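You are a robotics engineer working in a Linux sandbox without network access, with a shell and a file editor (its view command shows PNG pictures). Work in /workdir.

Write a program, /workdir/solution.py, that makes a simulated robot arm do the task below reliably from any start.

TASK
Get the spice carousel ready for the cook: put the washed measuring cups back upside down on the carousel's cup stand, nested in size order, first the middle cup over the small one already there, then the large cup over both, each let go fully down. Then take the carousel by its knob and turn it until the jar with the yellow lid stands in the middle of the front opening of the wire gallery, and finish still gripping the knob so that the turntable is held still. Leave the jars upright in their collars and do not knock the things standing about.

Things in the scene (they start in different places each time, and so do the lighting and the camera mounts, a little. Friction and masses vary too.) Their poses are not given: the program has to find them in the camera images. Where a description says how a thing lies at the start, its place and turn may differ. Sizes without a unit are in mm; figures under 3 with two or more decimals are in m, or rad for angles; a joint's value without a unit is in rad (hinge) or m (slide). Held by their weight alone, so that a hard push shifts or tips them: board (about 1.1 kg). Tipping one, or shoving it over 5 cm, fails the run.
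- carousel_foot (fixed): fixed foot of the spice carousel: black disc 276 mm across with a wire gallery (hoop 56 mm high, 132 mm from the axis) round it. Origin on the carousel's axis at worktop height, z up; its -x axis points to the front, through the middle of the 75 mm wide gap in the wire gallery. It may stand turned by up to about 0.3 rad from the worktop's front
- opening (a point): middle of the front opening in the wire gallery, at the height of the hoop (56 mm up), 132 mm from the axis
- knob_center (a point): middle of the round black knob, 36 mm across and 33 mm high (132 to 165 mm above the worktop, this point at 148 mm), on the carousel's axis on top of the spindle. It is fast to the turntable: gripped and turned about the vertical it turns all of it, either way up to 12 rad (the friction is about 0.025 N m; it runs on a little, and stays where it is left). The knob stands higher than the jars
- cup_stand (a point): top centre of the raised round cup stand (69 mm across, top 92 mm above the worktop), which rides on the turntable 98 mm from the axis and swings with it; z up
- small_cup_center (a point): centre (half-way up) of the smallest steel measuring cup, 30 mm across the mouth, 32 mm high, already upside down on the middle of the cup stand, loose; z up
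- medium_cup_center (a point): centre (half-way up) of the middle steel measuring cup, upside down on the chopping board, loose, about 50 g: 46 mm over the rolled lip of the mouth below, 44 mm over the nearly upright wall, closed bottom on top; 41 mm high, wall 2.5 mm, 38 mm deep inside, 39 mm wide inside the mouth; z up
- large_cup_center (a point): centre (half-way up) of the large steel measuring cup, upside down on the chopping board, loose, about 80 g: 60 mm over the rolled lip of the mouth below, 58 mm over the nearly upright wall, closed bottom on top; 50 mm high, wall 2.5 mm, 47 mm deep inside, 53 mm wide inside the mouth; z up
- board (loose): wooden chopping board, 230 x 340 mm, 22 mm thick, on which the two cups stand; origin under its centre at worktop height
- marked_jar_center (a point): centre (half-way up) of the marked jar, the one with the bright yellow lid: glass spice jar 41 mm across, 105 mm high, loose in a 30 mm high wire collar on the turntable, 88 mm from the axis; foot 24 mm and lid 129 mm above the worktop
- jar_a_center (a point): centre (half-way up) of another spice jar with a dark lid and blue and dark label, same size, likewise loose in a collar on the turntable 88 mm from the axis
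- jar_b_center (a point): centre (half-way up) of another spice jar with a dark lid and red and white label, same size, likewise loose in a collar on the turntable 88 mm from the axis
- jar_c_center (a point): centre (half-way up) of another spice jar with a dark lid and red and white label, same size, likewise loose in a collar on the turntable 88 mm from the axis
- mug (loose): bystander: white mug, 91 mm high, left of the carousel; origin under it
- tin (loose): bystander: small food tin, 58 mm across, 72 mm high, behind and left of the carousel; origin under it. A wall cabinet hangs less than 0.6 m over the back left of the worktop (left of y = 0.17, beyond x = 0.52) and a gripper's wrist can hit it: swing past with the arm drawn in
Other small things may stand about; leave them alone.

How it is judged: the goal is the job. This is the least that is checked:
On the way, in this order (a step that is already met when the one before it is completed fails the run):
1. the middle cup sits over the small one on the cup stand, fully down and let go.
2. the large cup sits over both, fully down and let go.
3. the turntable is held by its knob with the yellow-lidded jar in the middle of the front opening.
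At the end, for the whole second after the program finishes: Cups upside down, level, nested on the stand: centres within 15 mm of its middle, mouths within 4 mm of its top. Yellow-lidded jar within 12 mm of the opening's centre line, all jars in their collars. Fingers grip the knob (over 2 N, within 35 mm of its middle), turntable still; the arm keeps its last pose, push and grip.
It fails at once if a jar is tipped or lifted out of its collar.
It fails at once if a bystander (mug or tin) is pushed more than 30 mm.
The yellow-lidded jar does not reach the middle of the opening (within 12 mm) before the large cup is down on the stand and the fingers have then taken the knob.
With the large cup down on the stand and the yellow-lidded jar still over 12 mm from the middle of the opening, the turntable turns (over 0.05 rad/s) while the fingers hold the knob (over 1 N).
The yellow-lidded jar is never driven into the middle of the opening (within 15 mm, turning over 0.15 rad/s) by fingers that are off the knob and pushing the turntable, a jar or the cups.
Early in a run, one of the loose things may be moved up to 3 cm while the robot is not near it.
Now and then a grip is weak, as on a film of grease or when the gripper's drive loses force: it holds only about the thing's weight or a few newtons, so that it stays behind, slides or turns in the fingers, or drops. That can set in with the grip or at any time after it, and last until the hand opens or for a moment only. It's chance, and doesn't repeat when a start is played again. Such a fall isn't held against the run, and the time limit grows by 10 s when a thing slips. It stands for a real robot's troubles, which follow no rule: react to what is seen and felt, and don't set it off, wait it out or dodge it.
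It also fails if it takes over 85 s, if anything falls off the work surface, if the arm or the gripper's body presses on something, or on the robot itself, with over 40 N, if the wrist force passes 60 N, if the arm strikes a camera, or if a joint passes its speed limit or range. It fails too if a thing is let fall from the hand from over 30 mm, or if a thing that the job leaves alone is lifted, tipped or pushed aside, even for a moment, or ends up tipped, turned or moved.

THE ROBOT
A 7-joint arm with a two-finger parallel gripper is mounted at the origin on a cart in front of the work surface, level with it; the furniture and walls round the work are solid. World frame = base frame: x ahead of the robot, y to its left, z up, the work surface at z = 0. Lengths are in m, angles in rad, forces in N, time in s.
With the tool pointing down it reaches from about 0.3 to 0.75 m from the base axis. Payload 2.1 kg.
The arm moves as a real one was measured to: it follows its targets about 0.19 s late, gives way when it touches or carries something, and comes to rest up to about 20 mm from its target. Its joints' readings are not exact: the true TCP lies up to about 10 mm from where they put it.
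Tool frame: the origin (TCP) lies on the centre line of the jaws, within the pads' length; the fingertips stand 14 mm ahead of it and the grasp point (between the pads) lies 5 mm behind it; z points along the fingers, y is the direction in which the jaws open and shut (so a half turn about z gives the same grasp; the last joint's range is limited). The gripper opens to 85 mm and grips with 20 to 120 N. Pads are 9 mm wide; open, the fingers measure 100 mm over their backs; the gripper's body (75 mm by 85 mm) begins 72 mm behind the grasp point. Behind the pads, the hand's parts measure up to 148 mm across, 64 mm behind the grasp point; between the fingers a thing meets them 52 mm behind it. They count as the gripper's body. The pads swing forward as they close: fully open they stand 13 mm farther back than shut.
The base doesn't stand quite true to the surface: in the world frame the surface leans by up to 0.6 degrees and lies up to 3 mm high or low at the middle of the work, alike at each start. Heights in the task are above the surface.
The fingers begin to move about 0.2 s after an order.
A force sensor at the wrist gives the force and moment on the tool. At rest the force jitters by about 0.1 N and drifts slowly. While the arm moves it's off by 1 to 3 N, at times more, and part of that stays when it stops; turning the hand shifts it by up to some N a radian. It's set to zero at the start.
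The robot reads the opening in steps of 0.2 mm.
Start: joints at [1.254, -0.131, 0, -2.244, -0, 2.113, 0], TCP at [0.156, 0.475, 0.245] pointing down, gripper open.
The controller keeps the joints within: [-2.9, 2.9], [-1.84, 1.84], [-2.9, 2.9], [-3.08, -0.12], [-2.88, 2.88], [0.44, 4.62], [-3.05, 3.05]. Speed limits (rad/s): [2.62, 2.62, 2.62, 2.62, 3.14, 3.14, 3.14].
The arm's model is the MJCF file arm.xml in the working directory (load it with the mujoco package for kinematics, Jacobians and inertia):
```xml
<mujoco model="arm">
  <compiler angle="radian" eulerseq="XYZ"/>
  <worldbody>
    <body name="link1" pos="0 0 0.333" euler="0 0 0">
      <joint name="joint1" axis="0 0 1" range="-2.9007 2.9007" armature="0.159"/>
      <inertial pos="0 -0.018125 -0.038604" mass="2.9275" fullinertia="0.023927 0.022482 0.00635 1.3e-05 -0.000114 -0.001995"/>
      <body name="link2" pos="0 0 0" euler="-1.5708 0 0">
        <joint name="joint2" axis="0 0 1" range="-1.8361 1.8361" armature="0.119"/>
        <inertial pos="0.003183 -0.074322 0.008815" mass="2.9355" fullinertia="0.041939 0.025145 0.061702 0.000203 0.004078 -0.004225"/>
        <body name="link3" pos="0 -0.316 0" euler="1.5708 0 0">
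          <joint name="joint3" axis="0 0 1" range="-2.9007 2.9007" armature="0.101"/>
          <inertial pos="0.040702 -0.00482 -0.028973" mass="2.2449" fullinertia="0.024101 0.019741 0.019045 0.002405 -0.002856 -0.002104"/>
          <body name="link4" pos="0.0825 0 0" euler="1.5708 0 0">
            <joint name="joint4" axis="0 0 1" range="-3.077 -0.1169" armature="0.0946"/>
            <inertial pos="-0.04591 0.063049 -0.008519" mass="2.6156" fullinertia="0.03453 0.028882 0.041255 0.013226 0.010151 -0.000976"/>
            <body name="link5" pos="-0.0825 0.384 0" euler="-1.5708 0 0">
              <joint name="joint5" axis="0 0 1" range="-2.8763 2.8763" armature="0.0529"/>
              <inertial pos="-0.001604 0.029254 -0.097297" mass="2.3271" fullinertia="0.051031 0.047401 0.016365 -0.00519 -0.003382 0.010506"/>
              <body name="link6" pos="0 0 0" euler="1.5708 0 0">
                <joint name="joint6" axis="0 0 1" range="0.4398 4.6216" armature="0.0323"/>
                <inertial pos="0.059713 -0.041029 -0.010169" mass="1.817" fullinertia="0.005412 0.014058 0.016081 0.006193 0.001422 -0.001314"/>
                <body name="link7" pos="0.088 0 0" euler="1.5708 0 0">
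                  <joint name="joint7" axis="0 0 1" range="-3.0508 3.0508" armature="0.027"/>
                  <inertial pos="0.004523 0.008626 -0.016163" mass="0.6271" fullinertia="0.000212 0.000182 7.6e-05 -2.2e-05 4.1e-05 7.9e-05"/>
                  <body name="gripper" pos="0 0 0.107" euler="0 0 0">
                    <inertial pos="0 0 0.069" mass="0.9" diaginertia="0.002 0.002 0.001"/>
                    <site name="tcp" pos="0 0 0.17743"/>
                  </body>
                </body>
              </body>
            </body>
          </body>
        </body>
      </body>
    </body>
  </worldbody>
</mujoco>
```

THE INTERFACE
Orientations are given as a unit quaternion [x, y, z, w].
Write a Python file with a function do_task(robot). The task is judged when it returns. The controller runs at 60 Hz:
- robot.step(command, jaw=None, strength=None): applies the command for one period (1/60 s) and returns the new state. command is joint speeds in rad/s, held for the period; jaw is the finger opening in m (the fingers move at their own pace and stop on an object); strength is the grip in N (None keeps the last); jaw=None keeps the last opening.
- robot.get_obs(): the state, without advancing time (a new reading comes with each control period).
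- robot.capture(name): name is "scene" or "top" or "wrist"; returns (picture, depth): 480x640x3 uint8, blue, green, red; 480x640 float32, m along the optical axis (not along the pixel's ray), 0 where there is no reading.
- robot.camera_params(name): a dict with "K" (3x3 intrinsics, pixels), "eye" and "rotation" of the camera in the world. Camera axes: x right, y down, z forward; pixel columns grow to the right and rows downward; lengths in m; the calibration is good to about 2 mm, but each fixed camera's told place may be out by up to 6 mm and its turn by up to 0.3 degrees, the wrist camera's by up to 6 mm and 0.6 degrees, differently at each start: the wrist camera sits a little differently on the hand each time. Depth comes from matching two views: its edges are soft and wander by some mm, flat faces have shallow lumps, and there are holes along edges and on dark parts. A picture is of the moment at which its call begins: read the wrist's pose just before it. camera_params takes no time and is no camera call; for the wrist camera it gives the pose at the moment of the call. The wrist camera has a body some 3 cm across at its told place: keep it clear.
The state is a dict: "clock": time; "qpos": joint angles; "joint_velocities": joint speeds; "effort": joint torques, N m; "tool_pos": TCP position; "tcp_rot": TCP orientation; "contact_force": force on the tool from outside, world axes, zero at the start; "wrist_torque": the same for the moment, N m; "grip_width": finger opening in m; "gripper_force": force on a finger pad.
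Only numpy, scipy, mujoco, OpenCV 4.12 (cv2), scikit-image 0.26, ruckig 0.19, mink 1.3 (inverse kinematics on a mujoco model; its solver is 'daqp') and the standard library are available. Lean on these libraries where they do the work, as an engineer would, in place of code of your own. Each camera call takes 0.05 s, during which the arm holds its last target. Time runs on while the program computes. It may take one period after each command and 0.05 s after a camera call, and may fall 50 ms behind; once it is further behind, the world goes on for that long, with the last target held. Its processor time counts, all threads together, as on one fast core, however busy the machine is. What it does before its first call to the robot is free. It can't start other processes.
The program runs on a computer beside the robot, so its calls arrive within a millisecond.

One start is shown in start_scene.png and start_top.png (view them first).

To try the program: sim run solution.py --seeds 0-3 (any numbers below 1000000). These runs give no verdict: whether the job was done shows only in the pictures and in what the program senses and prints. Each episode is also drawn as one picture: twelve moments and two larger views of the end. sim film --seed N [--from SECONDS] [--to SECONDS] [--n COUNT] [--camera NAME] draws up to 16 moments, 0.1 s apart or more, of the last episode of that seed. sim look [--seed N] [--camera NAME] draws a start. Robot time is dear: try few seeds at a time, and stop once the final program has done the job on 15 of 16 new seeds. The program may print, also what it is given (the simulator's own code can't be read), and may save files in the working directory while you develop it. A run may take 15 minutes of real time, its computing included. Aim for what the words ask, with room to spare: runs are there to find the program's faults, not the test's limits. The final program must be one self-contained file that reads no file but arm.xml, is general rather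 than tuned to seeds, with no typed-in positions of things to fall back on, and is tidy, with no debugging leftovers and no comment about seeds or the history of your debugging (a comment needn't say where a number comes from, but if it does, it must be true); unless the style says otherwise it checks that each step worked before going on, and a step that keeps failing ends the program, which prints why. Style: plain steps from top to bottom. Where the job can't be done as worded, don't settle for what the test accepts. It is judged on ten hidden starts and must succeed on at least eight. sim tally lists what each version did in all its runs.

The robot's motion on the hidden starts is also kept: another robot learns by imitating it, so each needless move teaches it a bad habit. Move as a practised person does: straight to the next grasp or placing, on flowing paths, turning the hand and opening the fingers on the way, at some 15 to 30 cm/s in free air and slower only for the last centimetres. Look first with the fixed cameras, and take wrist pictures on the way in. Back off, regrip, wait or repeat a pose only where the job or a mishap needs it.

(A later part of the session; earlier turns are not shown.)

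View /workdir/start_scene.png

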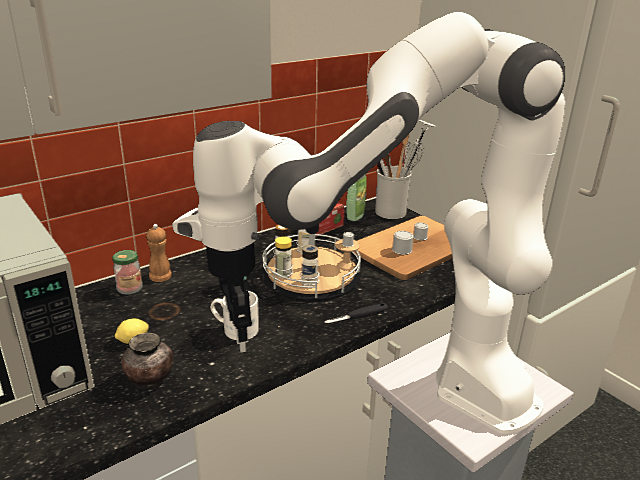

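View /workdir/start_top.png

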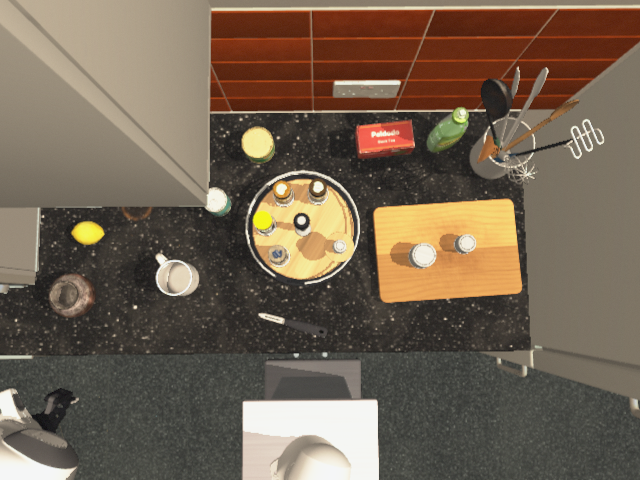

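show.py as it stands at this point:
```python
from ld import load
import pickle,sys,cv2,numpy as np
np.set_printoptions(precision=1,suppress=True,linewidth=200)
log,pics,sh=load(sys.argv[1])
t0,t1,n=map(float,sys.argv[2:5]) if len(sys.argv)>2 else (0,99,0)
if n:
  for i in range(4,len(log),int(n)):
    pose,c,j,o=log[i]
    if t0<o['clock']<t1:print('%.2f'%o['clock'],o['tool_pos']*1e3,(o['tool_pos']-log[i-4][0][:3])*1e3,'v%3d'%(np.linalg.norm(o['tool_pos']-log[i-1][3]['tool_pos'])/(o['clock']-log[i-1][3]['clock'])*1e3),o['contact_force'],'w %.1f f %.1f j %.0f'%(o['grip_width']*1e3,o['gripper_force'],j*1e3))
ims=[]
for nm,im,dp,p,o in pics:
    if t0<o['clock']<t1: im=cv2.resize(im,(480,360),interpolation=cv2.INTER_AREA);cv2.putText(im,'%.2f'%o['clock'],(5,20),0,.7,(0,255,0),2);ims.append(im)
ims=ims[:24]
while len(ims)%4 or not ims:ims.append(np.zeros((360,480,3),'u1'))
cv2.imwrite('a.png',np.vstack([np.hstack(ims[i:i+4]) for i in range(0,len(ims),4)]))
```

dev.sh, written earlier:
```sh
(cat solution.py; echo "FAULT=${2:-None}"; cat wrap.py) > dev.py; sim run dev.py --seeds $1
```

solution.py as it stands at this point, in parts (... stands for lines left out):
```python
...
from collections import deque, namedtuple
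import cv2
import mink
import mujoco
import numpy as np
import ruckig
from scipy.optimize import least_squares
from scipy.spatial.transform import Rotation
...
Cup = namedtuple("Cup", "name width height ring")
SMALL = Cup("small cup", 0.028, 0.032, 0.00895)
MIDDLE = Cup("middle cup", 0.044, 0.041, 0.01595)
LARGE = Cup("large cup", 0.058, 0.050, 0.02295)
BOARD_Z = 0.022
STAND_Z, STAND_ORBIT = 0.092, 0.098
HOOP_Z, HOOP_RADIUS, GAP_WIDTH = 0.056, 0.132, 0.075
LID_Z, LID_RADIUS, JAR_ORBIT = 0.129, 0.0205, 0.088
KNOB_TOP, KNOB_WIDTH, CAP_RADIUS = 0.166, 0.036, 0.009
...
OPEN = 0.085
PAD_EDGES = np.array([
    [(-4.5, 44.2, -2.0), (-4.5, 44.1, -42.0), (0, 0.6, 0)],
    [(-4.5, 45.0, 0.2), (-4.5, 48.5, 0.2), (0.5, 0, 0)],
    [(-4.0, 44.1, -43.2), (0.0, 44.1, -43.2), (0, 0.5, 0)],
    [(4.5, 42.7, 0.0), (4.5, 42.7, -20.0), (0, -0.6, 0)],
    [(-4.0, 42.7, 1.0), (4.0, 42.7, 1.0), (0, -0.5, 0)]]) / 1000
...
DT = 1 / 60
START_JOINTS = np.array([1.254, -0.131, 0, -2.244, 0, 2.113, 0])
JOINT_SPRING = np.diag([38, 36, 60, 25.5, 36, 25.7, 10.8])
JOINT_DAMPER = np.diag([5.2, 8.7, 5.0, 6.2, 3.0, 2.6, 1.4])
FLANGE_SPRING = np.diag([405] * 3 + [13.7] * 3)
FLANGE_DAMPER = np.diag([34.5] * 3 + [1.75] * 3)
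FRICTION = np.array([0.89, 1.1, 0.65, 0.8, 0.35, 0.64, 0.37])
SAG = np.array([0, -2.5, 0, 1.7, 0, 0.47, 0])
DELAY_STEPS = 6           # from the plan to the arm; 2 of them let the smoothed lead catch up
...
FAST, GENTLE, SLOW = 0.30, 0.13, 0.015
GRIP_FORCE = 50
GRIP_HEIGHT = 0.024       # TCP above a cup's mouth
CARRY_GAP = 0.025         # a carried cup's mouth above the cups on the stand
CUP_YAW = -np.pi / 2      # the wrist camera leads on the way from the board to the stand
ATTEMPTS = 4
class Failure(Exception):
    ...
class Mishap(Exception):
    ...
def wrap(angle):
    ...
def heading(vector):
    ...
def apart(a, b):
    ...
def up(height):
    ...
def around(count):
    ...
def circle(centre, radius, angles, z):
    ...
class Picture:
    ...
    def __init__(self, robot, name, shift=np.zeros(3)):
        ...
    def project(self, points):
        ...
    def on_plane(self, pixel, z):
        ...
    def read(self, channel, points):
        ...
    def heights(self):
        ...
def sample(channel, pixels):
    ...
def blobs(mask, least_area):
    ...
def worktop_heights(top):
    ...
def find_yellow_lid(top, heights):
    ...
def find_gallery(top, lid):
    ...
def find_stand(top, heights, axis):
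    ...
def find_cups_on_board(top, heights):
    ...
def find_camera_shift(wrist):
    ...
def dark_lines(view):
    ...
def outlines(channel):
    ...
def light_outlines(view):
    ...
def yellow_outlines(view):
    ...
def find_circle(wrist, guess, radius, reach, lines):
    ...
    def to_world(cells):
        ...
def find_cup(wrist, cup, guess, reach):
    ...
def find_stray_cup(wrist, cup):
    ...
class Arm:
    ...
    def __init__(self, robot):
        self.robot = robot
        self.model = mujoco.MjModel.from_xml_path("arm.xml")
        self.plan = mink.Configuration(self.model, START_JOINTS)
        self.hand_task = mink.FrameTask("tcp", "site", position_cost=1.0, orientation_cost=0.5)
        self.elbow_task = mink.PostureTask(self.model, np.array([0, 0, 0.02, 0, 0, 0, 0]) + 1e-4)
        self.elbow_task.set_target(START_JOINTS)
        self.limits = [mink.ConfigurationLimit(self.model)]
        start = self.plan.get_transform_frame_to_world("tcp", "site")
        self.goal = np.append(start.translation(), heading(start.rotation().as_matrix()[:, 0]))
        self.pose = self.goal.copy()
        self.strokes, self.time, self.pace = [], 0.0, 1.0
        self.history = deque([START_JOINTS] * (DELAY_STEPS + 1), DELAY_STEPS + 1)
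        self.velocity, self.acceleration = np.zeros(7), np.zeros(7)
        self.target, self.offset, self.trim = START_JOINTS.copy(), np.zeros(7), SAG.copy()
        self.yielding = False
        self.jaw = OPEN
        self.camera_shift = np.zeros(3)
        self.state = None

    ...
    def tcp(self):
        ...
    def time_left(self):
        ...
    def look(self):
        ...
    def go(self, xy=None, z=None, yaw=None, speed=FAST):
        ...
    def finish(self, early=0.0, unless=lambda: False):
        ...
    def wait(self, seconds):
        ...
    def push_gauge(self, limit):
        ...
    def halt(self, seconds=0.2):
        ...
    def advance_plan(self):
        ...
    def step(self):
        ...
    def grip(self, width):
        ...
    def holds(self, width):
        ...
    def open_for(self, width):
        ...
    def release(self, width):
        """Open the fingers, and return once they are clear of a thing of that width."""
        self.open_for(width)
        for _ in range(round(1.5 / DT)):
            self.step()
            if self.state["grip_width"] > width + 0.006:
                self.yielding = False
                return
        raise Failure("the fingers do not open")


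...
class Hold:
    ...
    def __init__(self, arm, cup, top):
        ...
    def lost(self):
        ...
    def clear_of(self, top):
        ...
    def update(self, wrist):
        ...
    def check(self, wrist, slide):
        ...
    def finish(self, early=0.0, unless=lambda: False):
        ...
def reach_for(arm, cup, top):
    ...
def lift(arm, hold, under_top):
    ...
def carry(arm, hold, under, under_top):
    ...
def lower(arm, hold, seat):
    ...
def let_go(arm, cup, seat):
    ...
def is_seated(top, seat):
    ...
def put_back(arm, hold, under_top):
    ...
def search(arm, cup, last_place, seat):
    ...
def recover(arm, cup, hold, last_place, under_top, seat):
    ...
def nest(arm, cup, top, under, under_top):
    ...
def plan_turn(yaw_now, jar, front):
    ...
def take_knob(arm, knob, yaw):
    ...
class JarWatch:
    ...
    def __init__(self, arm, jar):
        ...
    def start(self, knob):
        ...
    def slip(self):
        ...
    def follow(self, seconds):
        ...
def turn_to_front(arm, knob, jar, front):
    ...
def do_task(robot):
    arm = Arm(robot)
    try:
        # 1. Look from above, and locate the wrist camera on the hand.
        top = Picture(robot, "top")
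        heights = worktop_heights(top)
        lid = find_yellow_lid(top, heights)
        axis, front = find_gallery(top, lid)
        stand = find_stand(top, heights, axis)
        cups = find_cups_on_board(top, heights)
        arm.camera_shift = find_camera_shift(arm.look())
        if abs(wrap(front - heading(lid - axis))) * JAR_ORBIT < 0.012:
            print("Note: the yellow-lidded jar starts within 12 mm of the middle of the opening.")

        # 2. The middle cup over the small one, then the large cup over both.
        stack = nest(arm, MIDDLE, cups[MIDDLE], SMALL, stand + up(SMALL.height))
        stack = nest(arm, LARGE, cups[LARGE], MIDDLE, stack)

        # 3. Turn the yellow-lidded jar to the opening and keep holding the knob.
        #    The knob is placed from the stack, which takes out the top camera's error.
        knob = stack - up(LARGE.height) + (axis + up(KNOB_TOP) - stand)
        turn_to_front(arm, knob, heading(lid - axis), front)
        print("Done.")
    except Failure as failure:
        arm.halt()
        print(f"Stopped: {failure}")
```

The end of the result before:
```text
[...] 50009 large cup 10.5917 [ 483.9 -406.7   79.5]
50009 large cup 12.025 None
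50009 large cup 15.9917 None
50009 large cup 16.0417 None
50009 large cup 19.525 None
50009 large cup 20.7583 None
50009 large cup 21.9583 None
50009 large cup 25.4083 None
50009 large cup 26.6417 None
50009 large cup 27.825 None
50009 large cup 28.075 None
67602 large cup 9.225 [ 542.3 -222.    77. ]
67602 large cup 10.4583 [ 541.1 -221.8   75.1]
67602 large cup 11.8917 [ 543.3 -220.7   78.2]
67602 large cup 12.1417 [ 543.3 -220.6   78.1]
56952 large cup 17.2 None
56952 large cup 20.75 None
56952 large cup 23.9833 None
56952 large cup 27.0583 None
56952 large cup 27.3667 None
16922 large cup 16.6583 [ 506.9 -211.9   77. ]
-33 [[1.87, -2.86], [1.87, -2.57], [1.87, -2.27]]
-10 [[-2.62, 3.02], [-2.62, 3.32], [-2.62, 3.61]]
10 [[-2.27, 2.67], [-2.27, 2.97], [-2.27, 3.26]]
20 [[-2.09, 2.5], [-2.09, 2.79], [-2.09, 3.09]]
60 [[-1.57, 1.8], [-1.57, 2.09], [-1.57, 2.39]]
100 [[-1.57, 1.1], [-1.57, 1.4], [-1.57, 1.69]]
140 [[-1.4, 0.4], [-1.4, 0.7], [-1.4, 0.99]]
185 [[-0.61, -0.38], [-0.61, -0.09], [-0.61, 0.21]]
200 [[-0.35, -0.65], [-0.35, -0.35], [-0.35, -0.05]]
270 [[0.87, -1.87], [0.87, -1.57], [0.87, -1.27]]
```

```bash
cd /workdir; python - <<'E'
s=open('solution.py').read()
a=s.index("        #    The knob is placed from");b=s.index('        print("Done.")')
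s=s[:a]+'''        #    The stack tells how high the knob is and how far the turntable has swung meanwhile.
        knob_z = stack[2] - LARGE.height - STAND_Z + KNOB_TOP
        knob = circle(stack, STAND_ORBIT, heading(axis - stack), knob_z)
        swing = wrap(heading(stack - axis) - heading(stand - axis))
        turn_to_front(arm, knob, heading(lid - axis) + swing, front)
'''+s[b:]
open('solution.py','w').write(s)
E
rm data/r*; f(){ sh dev.sh "$@" | grep -v -e drawn -e '1 run' | cut -c1-330; }; f 19 "(.058,lambda p,o:True,.003,0)"; f 20 "(.034,lambda p,o:True,.002,0)"; f 21 "(.044,lambda p,o:p[2]>.16 and p[1]>-.14 and abs(o['joint_velocities'][0])<.05,.004,16)"; f 22 "(.044,lambda p,o:p[2]>.056,.004,16)"; sed -n '/^# -* the cups/,$p' solution.py
```

```text
seed 19: ran (25.79 s, 0.06 s of it while the program computed)
  peaks (forces smoothed over 0.04 s; joint_speed as a share of its limit): {'wrist_N': 11.96, 'joint_speed': 0.41}
  printed:
      reach [ -1.5 -14.3   2.7]  placed middle cup [0.1 0.1 0.3]  reach [ -6.2 -17.6   3.1]FAULT 12.425
      SLID [  0.3  -1.1 -10.2]large cup: it slipped in the fingers
      reach [-0.3  0.2  2.4]  placed large cup [ 0.7 -0.2  1. ]Done.
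    finished 24.3 grip 56.6 33.8
    tag 23321
seed 20: ran (26.52 s, 0.07 s of it while the program computed)
  peaks (forces smoothed over 0.04 s; joint_speed as a share of its limit): {'wrist_N': 9.91, 'joint_speed': 0.41}
  printed:
      reach [1.3 0.1 4.3]  placed middle cup [ 0.4 -0.   0.6]  reach [ 4.8 -0.6  3.6]  placed large cup [0.5 0.  1.2]FAULT 19.25
    turntable: the knob slipped in the fingers
    Done.
    finished 25.1 grip 55.2 33.8
    tag 13952
seed 21: ran (31.96 s, 0.06 s of it while the program computed)
  peaks (forces smoothed over 0.04 s; joint_speed as a share of its limit): {'wrist_N': 17.33, 'joint_speed': 0.39}
  printed:
      reach [ -3.6 -15.4   4.9]FAULT 8.075
    middle cup: it caught on the small cup
      reach [ 1.3 -0.4 -1.2]  placed middle cup [ 0.9 -0.2 -0.4]  reach [ -2.9 -12.7   3.7]  placed large cup [ 0.6 -0.   0.1]Done.
    finished 30.5 grip 53.7 33.9
    tag 65173
seed 22: ran (27.69 s, 0.06 s of it while the program computed)
  peaks (forces smoothed over 0.04 s; joint_speed as a share of its limit): {'wrist_N': 8.68, 'joint_speed': 0.41}
  printed:
      reach [ 4.1 -4.5  5.6]FAULT 5.725
    middle cup: it dropped
      reach [0.1 1.  0.3]  placed middle cup [-0.4  0.1 -0.3]  reach [ 5.7 -4.6  4.2]  placed large cup [0.5 0.1 0.2]Done.
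    finished 26.2 grip 52.0 33.9
    tag 27547
# ---------------------------------------------------------------- the cups

class Hold:
    """A cup in the fingers: where it stood, and where its top is relative to the TCP."""

    def __init__(self, arm, cup, top):
        self.arm, self.cup, self.home = arm, cup, top
        self.offset = top - arm.tcp
        self.update(arm.look())
        self.first_offset = self.offset

    def lost(self):
        return not self.arm.holds(self.cup.width)

    def clear_of(self, top):
        """The TCP height at which the cup passes over `top`."""
        return top[2] + CARRY_GAP + self.cup.height - self.offset[2]

    def update(self, wrist):
        top = find_cup(wrist, self.cup, wrist.tcp + self.offset, 0.012)
        if top is not None:
            self.offset = top - wrist.tcp
        return top is not None

    def check(self, wrist, slide):
        """Raise a Mishap if the cup is gone, has turned, or has slid down more than `slide`."""
        seen = self.update(wrist)
        moved = self.offset - self.first_offset
        if not seen or self.lost() or moved[2] < -slide or np.hypot(*moved[:2]) > 0.003:
            raise Mishap("it slipped in the fingers")

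    def finish(self, early=0.0, unless=lambda: False):
        """Arm.finish, with a Mishap if the cup drops."""
        done = self.arm.finish(early, lambda: self.lost() or unless())
        if self.lost():
            raise Mishap("it dropped")
        return done


def reach_for(arm, cup, top):
    """Fly to the cup, look while sinking slowly, and come down round it. Returns where its top is."""
    if apart(arm.goal, top) > 0.015 or arm.goal[2] > top[2] + 0.1:
        arm.go(xy=top, yaw=CUP_YAW)
        arm.finish(early=0.75)
        arm.open_for(cup.width)
        arm.go(z=top[2] + 0.085)
        arm.finish(early=0.35)
        arm.go(z=top[2] + 0.03, speed=GENTLE)
        arm.wait(0.35)
    top = find_cup(arm.look(), cup, top, 0.055)
    if top is None:
        raise Mishap("it is not where it was")
    arm.go(xy=top)
    arm.finish(early=0.38)
    arm.go(z=top[2] - cup.height + GRIP_HEIGHT, speed=GENTLE)
    if not arm.finish(early=0.1, unless=arm.push_gauge(10)):
        raise Mishap("the fingers met something on the way down")
    return top


def lift(arm, hold, under_top):
    """Lift the cup clear of the stand, and check that it comes along."""
    arm.yielding = False
    start = arm.tcp[2]
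    arm.go(z=max(hold.clear_of(under_top), start + 0.01))
    hold.finish(unless=lambda: arm.tcp[2] > start + 0.008)
    hold.check(arm.look(), slide=0.003)
    hold.finish(early=0.55)


def carry(arm, hold, under, under_top):
    """Bring the cup over the one on the stand, seen before it is hidden. Returns that one's top."""
    viewpoint = circle(under_top, 0.058, CUP_YAW, 0)
    arm.go(xy=viewpoint)
    hold.finish(early=0.33)
    arm.go(xy=under_top, speed=0.1)
    arm.wait(0.33)
    wrist = arm.look()
    seen = find_cup(wrist, under, under_top, 0.035)
    if seen is None:
        arm.halt()
        arm.go(xy=viewpoint)
        hold.finish()
        wrist = arm.look()
        seen = find_cup(wrist, under, under_top, 0.08)
    if seen is None:
        raise Failure(f"the {under.name} is not standing on the stand")
    hold.check(wrist, slide=0.016)
    arm.go(xy=seen - hold.offset, z=max(arm.goal[2], hold.clear_of(seen) - 0.01))
    hold.finish(early=0.2)
    hold.check(arm.look(), slide=0.016)
    arm.go(xy=seen - hold.offset)
    return seen


def lower(arm, hold, seat):
    """Lower the cup until it rests; True if its top is then at the height of `seat`."""
    z = seat[2] - hold.offset[2]
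    pressing = arm.push_gauge(6)
    arm.go(z=min(z + 0.006, arm.goal[2]), speed=GENTLE)
    if hold.finish(early=0.17, unless=pressing):
        arm.go(z=z - 0.001, speed=SLOW)
        hold.finish(unless=pressing)
    arm.halt(0.1)
    arm.yielding = True
    if arm.tcp[2] > z + 0.004:
        hold.update(arm.look())
    return arm.tcp[2] + hold.offset[2] < seat[2] + 0.004


def let_go(arm, cup, seat):
    """Open and start to rise. Returns where the cup's top is seen on the way up, or None."""
    arm.release(cup.width)
    arm.go(z=seat[2] + 0.042)
    arm.finish(early=0.55)
    top = find_cup(arm.look(), cup, seat, 0.015)
    arm.finish(early=0.4)
    return top


def is_seated(top, seat):
    return top is not None and apart(top, seat) < 0.009 and abs(top[2] - seat[2]) < 0.004


def put_back(arm, hold, under_top):
    """Stand a badly held cup where it was taken from. Returns where its top is."""
    arm.yielding = False
    hold.update(arm.look())
    if apart(arm.tcp, hold.home) > 0.015:
        arm.go(z=max(arm.goal[2], hold.clear_of(under_top)))
        hold.finish(early=0.2)
        arm.go(xy=hold.home - hold.offset)
        hold.finish(early=0.2)
    if arm.tcp[2] + hold.offset[2] > hold.home[2] + 0.002:
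        lower(arm, hold, hold.home)
    return arm.tcp + hold.offset


def search(arm, cup, last_place, seat):
    """Look from higher up for a cup that is not in the hand. Returns where its top is."""
    middle = (arm.tcp[:2] + last_place[:2]) / 2
    arm.jaw = OPEN
    arm.go(z=0.27)
    arm.finish(early=0.5)
    for aside in ((0, 0), (-0.05, -0.07), (-0.05, 0.07)):
        arm.go(xy=middle + aside)
        arm.finish()
        arm.wait(0.2)
        wrist = arm.look()
        for top in (find_cup(wrist, cup, seat, 0.04), find_stray_cup(wrist, cup)):
            if top is not None:
                return top
    raise Failure(f"the {cup.name} is not standing upside down anywhere in sight")


def recover(arm, cup, hold, last_place, under_top, seat):
    """Get the hand free after a mishap and find the cup again. Returns where its top is."""
    arm.halt()
    if hold and not hold.lost():
        try:
            top = put_back(arm, hold, under_top)
            arm.release(cup.width)
            return top
        except Mishap:
            arm.halt()
    arm.release(cup.width)
    return search(arm, cup, last_place, seat)


def nest(arm, cup, top, under, under_top):
    """Put the cup whose top is near `top` over the one on the stand. Returns where its top ends."""
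    rise = up(cup.height - under.height)
    for _ in range(ATTEMPTS):
        hold = None
        try:
            top = reach_for(arm, cup, top)
            if not arm.grip(cup.width):
                raise Mishap("the fingers did not close on it")
            hold = Hold(arm, cup, top)
            lift(arm, hold, under_top)
            under_top = carry(arm, hold, under, under_top)
            if not lower(arm, hold, under_top + rise):
                raise Mishap(f"it caught on the {under.name}")
            hold = None
            placed = let_go(arm, cup, under_top + rise)
            if not is_seated(placed, under_top + rise):
                raise Mishap("it is not fully down")
            return placed
        except Mishap as mishap:
            print(f"{cup.name}: {mishap}")
            top = recover(arm, cup, hold, top, under_top, under_top + rise)
            if is_seated(top, under_top + rise):
                return top
    raise Failure(f"the {cup.name} could not be put on the stand in {ATTEMPTS} tries")


# ---------------------------------------------------------------- the turntable

def plan_turn(yaw_now, jar, front):
    """The hand's yaw for gripping and the turn that follows, whichever way turns the hand less.

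    The wrist camera stays on the yellow jar's side, and the last joint within its range.
    """
    plans = []
    for turn in (front - jar) % (2 * np.pi) - np.array([0, 2 * np.pi]):
        facing_jar = front - np.pi - turn
        yaw = np.clip(np.clip(yaw_now, facing_jar - 0.7, facing_jar + 0.7), -2.7, 2.7)
        if abs(yaw - facing_jar) < 1.0:
            plans.append((abs(yaw - yaw_now) + abs(turn), yaw, turn))
    return min(plans)[1:]


def take_knob(arm, knob, yaw):
    """Fly to the knob, look, come down and grip it. Returns where its top is."""
    arm.open_for(KNOB_WIDTH)
    arm.go(xy=knob, yaw=yaw)
    arm.finish(early=0.12)
    wrist = arm.look()
    cap = find_circle(wrist, knob, CAP_RADIUS, 0.03, light_outlines)
    if cap is None:
        raise Mishap("the knob is not in sight")
    knob = wrist.on_plane(wrist.project(cap), knob[2])
    arm.go(xy=knob)
    arm.finish(early=0.45)
    arm.go(z=knob[2] - 0.015, speed=GENTLE)
    if not arm.finish(early=0.1, unless=arm.push_gauge(10)) or not arm.grip(KNOB_WIDTH):
        raise Mishap("the fingers did not close on the knob")
    return knob


class JarWatch:
    """Follows the yellow-lidded jar's heading from the axis while the hand holds the knob."""

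    def __init__(self, arm, jar):
        self.arm, self.jar = arm, jar
        self.knob = self.bearing = None

    def start(self, knob):
        """Note where the jar stands relative to the hand that has just gripped."""
        self.knob, self.bearing = knob, self.jar - self.arm.goal[3]
        self.bearing += self.slip()

    def slip(self):
        """Look; how far the jar has moved relative to the hand since the grip."""
        wrist = self.arm.look()
        expected = heading(wrist.hand.as_matrix()[:, 0]) + self.bearing
        guess = circle(self.knob, JAR_ORBIT, expected, self.knob[2] - KNOB_TOP + LID_Z)
        lid = find_circle(wrist, guess, LID_RADIUS, 0.05, yellow_outlines)
        if lid is None or abs(apart(lid, self.knob) - JAR_ORBIT) > 0.01:
            raise Mishap("the yellow lid is not in sight in its collar")
        self.jar = heading(lid - self.knob)
        return wrap(self.jar - expected)

    def follow(self, seconds):
        self.arm.wait(seconds)
        if abs(self.slip()) > 0.12:
            raise Mishap("the knob slipped in the fingers")


def turn_to_front(arm, knob, jar, front):
    """Turn the knob until the yellow-lidded jar is at the heading `front`, and keep hold of it."""
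    watch = JarWatch(arm, jar)
    for _ in range(ATTEMPTS):
        try:
            yaw, turn = plan_turn(arm.goal[3], watch.jar, front)
            knob = take_knob(arm, knob, yaw)
            watch.start(knob)
            turn += wrap(front - watch.jar - turn)
            for _ in range(ATTEMPTS):
                arm.go(yaw=arm.goal[3] + turn, speed=0.25)
                while arm.time_left > 0.4:
                    watch.follow(0.35)
                watch.follow(arm.time_left + 0.3)
                if arm.state["gripper_force"] < 8 or not arm.holds(KNOB_WIDTH):
                    raise Mishap("the grip on the knob is weak")
                turn = wrap(front - watch.jar)
                if abs(turn) * JAR_ORBIT < 0.004 and np.abs(arm.state["joint_velocities"]).max() < 0.02:
                    return
            raise Mishap("the jar does not settle in the opening")
        except Mishap as mishap:
            print(f"turntable: {mishap}")
            arm.halt(0.4)
            arm.release(KNOB_WIDTH)
    raise Failure(f"the jar could not be turned to the opening in {ATTEMPTS} tries")


# ---------------------------------------------------------------- the job

def do_task(robot):
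    arm = Arm(robot)
    try:
        # 1. Look from above, and locate the wrist camera on the hand.
        top = Picture(robot, "top")
        heights = worktop_heights(top)
        lid = find_yellow_lid(top, heights)
        axis, front = find_gallery(top, lid)
        stand = find_stand(top, heights, axis)
        cups = find_cups_on_board(top, heights)
        arm.camera_shift = find_camera_shift(arm.look())
        if abs(wrap(front - heading(lid - axis))) * JAR_ORBIT < 0.012:
            print("Note: the yellow-lidded jar starts within 12 mm of the middle of the opening.")

        # 2. The middle cup over the small one, then the large cup over both.
        stack = nest(arm, MIDDLE, cups[MIDDLE], SMALL, stand + up(SMALL.height))
        stack = nest(arm, LARGE, cups[LARGE], MIDDLE, stack)

        # 3. Turn the yellow-lidded jar to the opening and keep holding the knob.
        #    The stack tells how high the knob is and how far the turntable has swung meanwhile.
        knob_z = stack[2] - LARGE.height - STAND_Z + KNOB_TOP
        knob = circle(stack, STAND_ORBIT, heading(axis - stack), knob_z)
        swing = wrap(heading(stack - axis) - heading(stand - axis))
        turn_to_front(arm, knob, heading(lid - axis) + swing, front)
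        print("Done.")
    except Failure as failure:
        arm.halt()
        print(f"Stopped: {failure}")
```

```bash
cd /workdir; python show.py 65173 7.5 12 8 | cut -c1-120 | head -20
```

View /workdir/a.png

```text
7.64 [ 536.2 -113.3  172.2] [ 1.  -2.4 -1.1] v 89 [-1.8 -1.7 -0.1] w 42.7 f 51.7 j 0
7.78 [ 535.1 -102.5  172.1] [ 0.5 -1.5 -1.2] v 70 [-2.1 -2.  -0. ] w 42.7 f 51.7 j 0
7.91 [533.7 -94.7 172.4] [ 0.3 -0.1 -0.9] v 55 [-1.7 -1.3 -0.3] w 42.7 f 51.7 j 0
8.09 [532.2 -87.2 173. ] [-0.6  1.1  0.2] v 22 [-2.3 -1.2 -0.5] w 42.7 f 51.7 j 47
8.22 [532.5 -87.3 169.7] [-0.3  0.6  2.7] v 53 [-0.8 -1.7  0.2] w 42.7 f 51.7 j 47
8.36 [532.7 -87.5 157.7] [-0.   0.4  4.2] v109 [-1.7 -3.  -0. ] w 46.7 f 0.0 j 47
8.49 [533.6 -88.2 147.4] [ 0.8 -0.3  8.9] v 30 [-3.3 -3.2  6. ] w 46.7 f 2.1 j 0
8.68 [538.5 -89.2 150. ] [ 5.7 -1.3 17.3] v 79 [-2.6 -3.  12.9] w 32.3 f 38.5 j 0
8.81 [539.8 -89.4 154.2] [ 7.1 -1.5 21.4] v  0 [-1.8 -2.4 11.1] w 25.4 f 38.6 j 72
8.94 [539.8 -89.4 154.2] [ 7.  -1.5 21.4] v  0 [-2.6 -2.4 10.6] w 25.4 f 38.3 j 72
9.07 [538.9 -89.3 152.6] [ 6.1 -1.4 19.8] v 55 [-0.9 -3.1  1.7] w 36.3 f 0.4 j 72
9.21 [533.3 -88.3 142.4] [ 0.5 -0.4  9.7] v 86 [-1.5 -0.5 -0.5] w 56.3 f 0.1 j 85
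9.34 [531.5 -88.1 134.5] [-1.3 -0.1  1.2] v 49 [-2.5 -2.   0.3] w 71.9 f 0.0 j 85
9.47 [532.4 -88.2 133.2] [-0.4 -0.3 -5.9] v 35 [-1.8 -1.8 -0.5] w 84.3 f 0.0 j 85
9.61 [533.2 -88.3 147.3] [ 0.4 -0.4 -8.9] v162 [-0.1 -1.3 -1.8] w 85.0 f 0.0 j 85
9.74 [533.5 -88.4 175.7] [ 0.7 -0.5 -8.1] v240 [-2.2 -0.9 -0. ] w 85.0 f 0.0 j 85
9.88 [532.9 -88.3 208.7] [ 0.1 -0.4 -6.6] v242 [-0.7 -1.5 -2.1] w 85.0 f 0.0 j 85
10.01 [532.1 -88.2 237.9] [-0.5  0.4 -5.8] v196 [-1.8 -1.9 -0.9] w 85.0 f 0.0 j 85
10.14 [530.5 -91.9 258.2] [ 0.3  3.4 -4.1] v131 [-1.5 -2.4  1.4] w 85.0 f 0.0 j 85
10.28 [ 525.7 -107.1  267.6] [ 1.6  5.9 -1.6] v168 [-2.7 -1.   1.1] w 85.0 f 0.0 j 85
```

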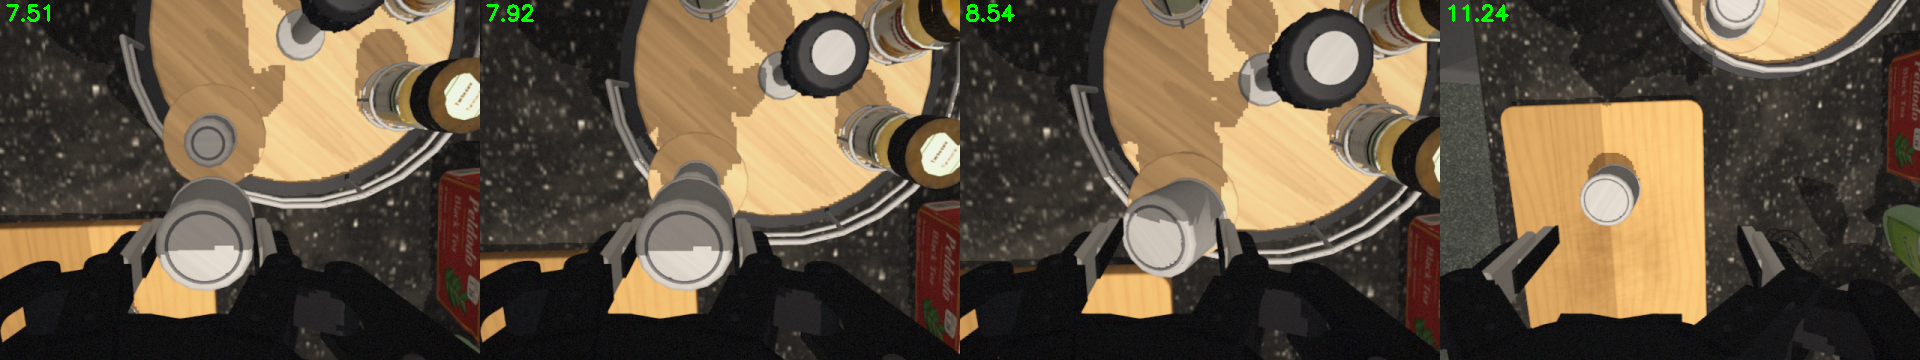

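```bash
cd /workdir; python - <<'E'
s=open('solution.py').read()
def rep(a,b):
    global s
    assert s.count(a)==1,a
    s=s.replace(a,b)
rep('''    wrist = arm.look()
    seen = find_cup(wrist, under, under_top, 0.035)
''','''    wrist = arm.look()
    hold.check(wrist, slide=0.016)
    seen = find_cup(wrist, under, under_top, 0.035)
''')
rep('''        wrist = arm.look()
        seen = find_cup(wrist, under, under_top, 0.08)
''','''        seen = find_cup(arm.look(), under, under_top, 0.08)
''')
rep('''on the stand")
    hold.check(wrist, slide=0.016)
''','''on the stand")
''')
rep('''    if arm.tcp[2] > z + 0.004:
        hold.update(arm.look())
    return arm.tcp[2] + hold.offset[2] < seat[2] + 0.004
''','''    # A hand that stops short has either caught the cup on something or let it slide down.
    return arm.tcp[2] < z + 0.004 or is_seated(find_cup(arm.look(), hold.cup, seat, 0.015), seat)
''')
blk='''def is_seated(top, seat):
    return top is not None and apart(top, seat) < 0.009 and abs(top[2] - seat[2]) < 0.004


'''
rep(blk,''); rep('def lower(',blk+'def lower(')
rep('''.max() < 0.02:
                    return
''','''.max() < 0.02:
                    return abs(turn) * JAR_ORBIT
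''')
rep('''    """Turn the knob until the yellow-lidded jar is at the heading `front`, and keep hold of it."""''','''    """Turn the yellow-lidded jar to the heading `front` and keep hold. Returns how far off it is."""''')
rep('''        turn_to_front(arm, knob, heading(lid - axis) + swing, front)
        print("Done.")''','''        miss = turn_to_front(arm, knob, heading(lid - axis) + swing, front)
        print(f"Done: cups nested, knob held, jar {miss * 1000:.1f} mm from the middle of the opening.")''')
rep('''        self.yielding = False
        self.jaw = OPEN''','''        self.yielding = False     # in contact: only the last joint's error is corrected
        self.jaw = OPEN''')
open('solution.py','w').write(s)
E
sim run solution.py --seeds 100-115 | grep -v -e printed: | cut -c1-170 | sed 's/peaks (forces.*limit)//'
```

```text
seed 100: ran (22.98 s, 0.07 s of it while the program computed)
  : {'wrist_N': 11.25, 'joint_speed': 0.41}
    Done: cups nested, knob held, jar 2.3 mm from the middle of the opening.
seed 101: ran (23.16 s, 0.07 s of it while the program computed)
  : {'wrist_N': 7.39, 'joint_speed': 0.41}
    Done: cups nested, knob held, jar 0.7 mm from the middle of the opening.
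seed 102: ran (21.63 s, 0.07 s of it while the program computed)
  : {'wrist_N': 9.68, 'joint_speed': 0.38}
    Done: cups nested, knob held, jar 0.0 mm from the middle of the opening.
seed 103: ran (22.37 s, 0.08 s of it while the program computed)
  : {'wrist_N': 7.99, 'joint_speed': 0.41}
    Done: cups nested, knob held, jar 0.7 mm from the middle of the opening.
seed 104: ran (24.52 s, 0.07 s of it while the program computed)
  : {'wrist_N': 12.37, 'joint_speed': 0.51}
    Done: cups nested, knob held, jar 0.1 mm from the middle of the opening.
seed 105: ran (22.61 s, 0.07 s of it while the program computed)
  : {'wrist_N': 8.07, 'joint_speed': 0.41}
    Done: cups nested, knob held, jar 1.4 mm from the middle of the opening.
seed 106: ran (22.47 s, 0.06 s of it while the program computed)
  : {'wrist_N': 7.76, 'joint_speed': 0.41}
    Done: cups nested, knob held, jar 0.9 mm from the middle of the opening.
seed 107: ran (22.96 s, 0.07 s of it while the program computed)
  : {'wrist_N': 9.45, 'joint_speed': 0.41}
    Done: cups nested, knob held, jar 1.8 mm from the middle of the opening.
seed 108: ran (22.97 s, 0.05 s of it while the program computed)
  : {'wrist_N': 7.93, 'joint_speed': 0.41}
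    Done: cups nested, knob held, jar 1.1 mm from the middle of the opening.
seed 109: ran (23.39 s, 0.06 s of it while the program computed)
  : {'wrist_N': 10.01, 'joint_speed': 0.41}
    Done: cups nested, knob held, jar 0.7 mm from the middle of the opening.
seed 110: ran (21.75 s)
  : {'wrist_N': 8.68, 'joint_speed': 0.39}
    Done: cups nested, knob held, jar 0.0 mm from the middle of the opening.
seed 111: ran (1.55 s)
  : {'wrist_N': 0.52, 'joint_speed': 0.02}
    Stopped: the yellow lid is not in the top picture
seed 112: ran (21.72 s)
  : {'wrist_N': 13.04, 'joint_speed': 0.35}
    Done: cups nested, knob held, jar 0.5 mm from the middle of the opening.
seed 113: ran (25.48 s)
  : {'wrist_N': 7.83, 'joint_speed': 0.41}
    large cup: it slipped in the fingers
    Done: cups nested, knob held, jar 0.7 mm from the middle of the opening.
seed 114: ran (23.12 s, 0.07 s of it while the program computed)
  : {'wrist_N': 8.57, 'joint_speed': 0.41}
    Done: cups nested, knob held, jar 1.3 mm from the middle of the opening.
seed 115: ran (21.82 s, 0.06 s of it while the program computed)
  : {'wrist_N': 8.95, 'joint_speed': 0.37}
    Done: cups nested, knob held, jar 0.1 mm from the middle of the opening.
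seed 100 drawn, picture: /workdir/pics/film_51_100.png
seed 101 drawn, picture: /workdir/pics/film_51_101.png
seed 102 drawn, picture: /workdir/pics/film_51_102.png
seed 103 drawn, picture: /workdir/pics/film_51_103.png
seed 104 drawn, picture: /workdir/pics/film_51_104.png
seed 105 drawn, picture: /workdir/pics/film_51_105.png
seed 106 drawn, picture: /workdir/pics/film_51_106.png
seed 107 drawn, picture: /workdir/pics/film_51_107.png
seed 108 drawn, picture: /workdir/pics/film_51_108.png
seed 109 drawn, picture: /workdir/pics/film_51_109.png
seed 110 drawn, picture: /workdir/pics/film_51_110.png
seed 111 drawn, picture: /workdir/pics/film_51_111.png
seed 112 drawn, picture: /workdir/pics/film_51_112.png
seed 113 drawn, picture: /workdir/pics/film_51_113.png
seed 114 drawn, picture: /workdir/pics/film_51_114.png
seed 115 drawn, picture: /workdir/pics/film_51_115.png
16 run
```

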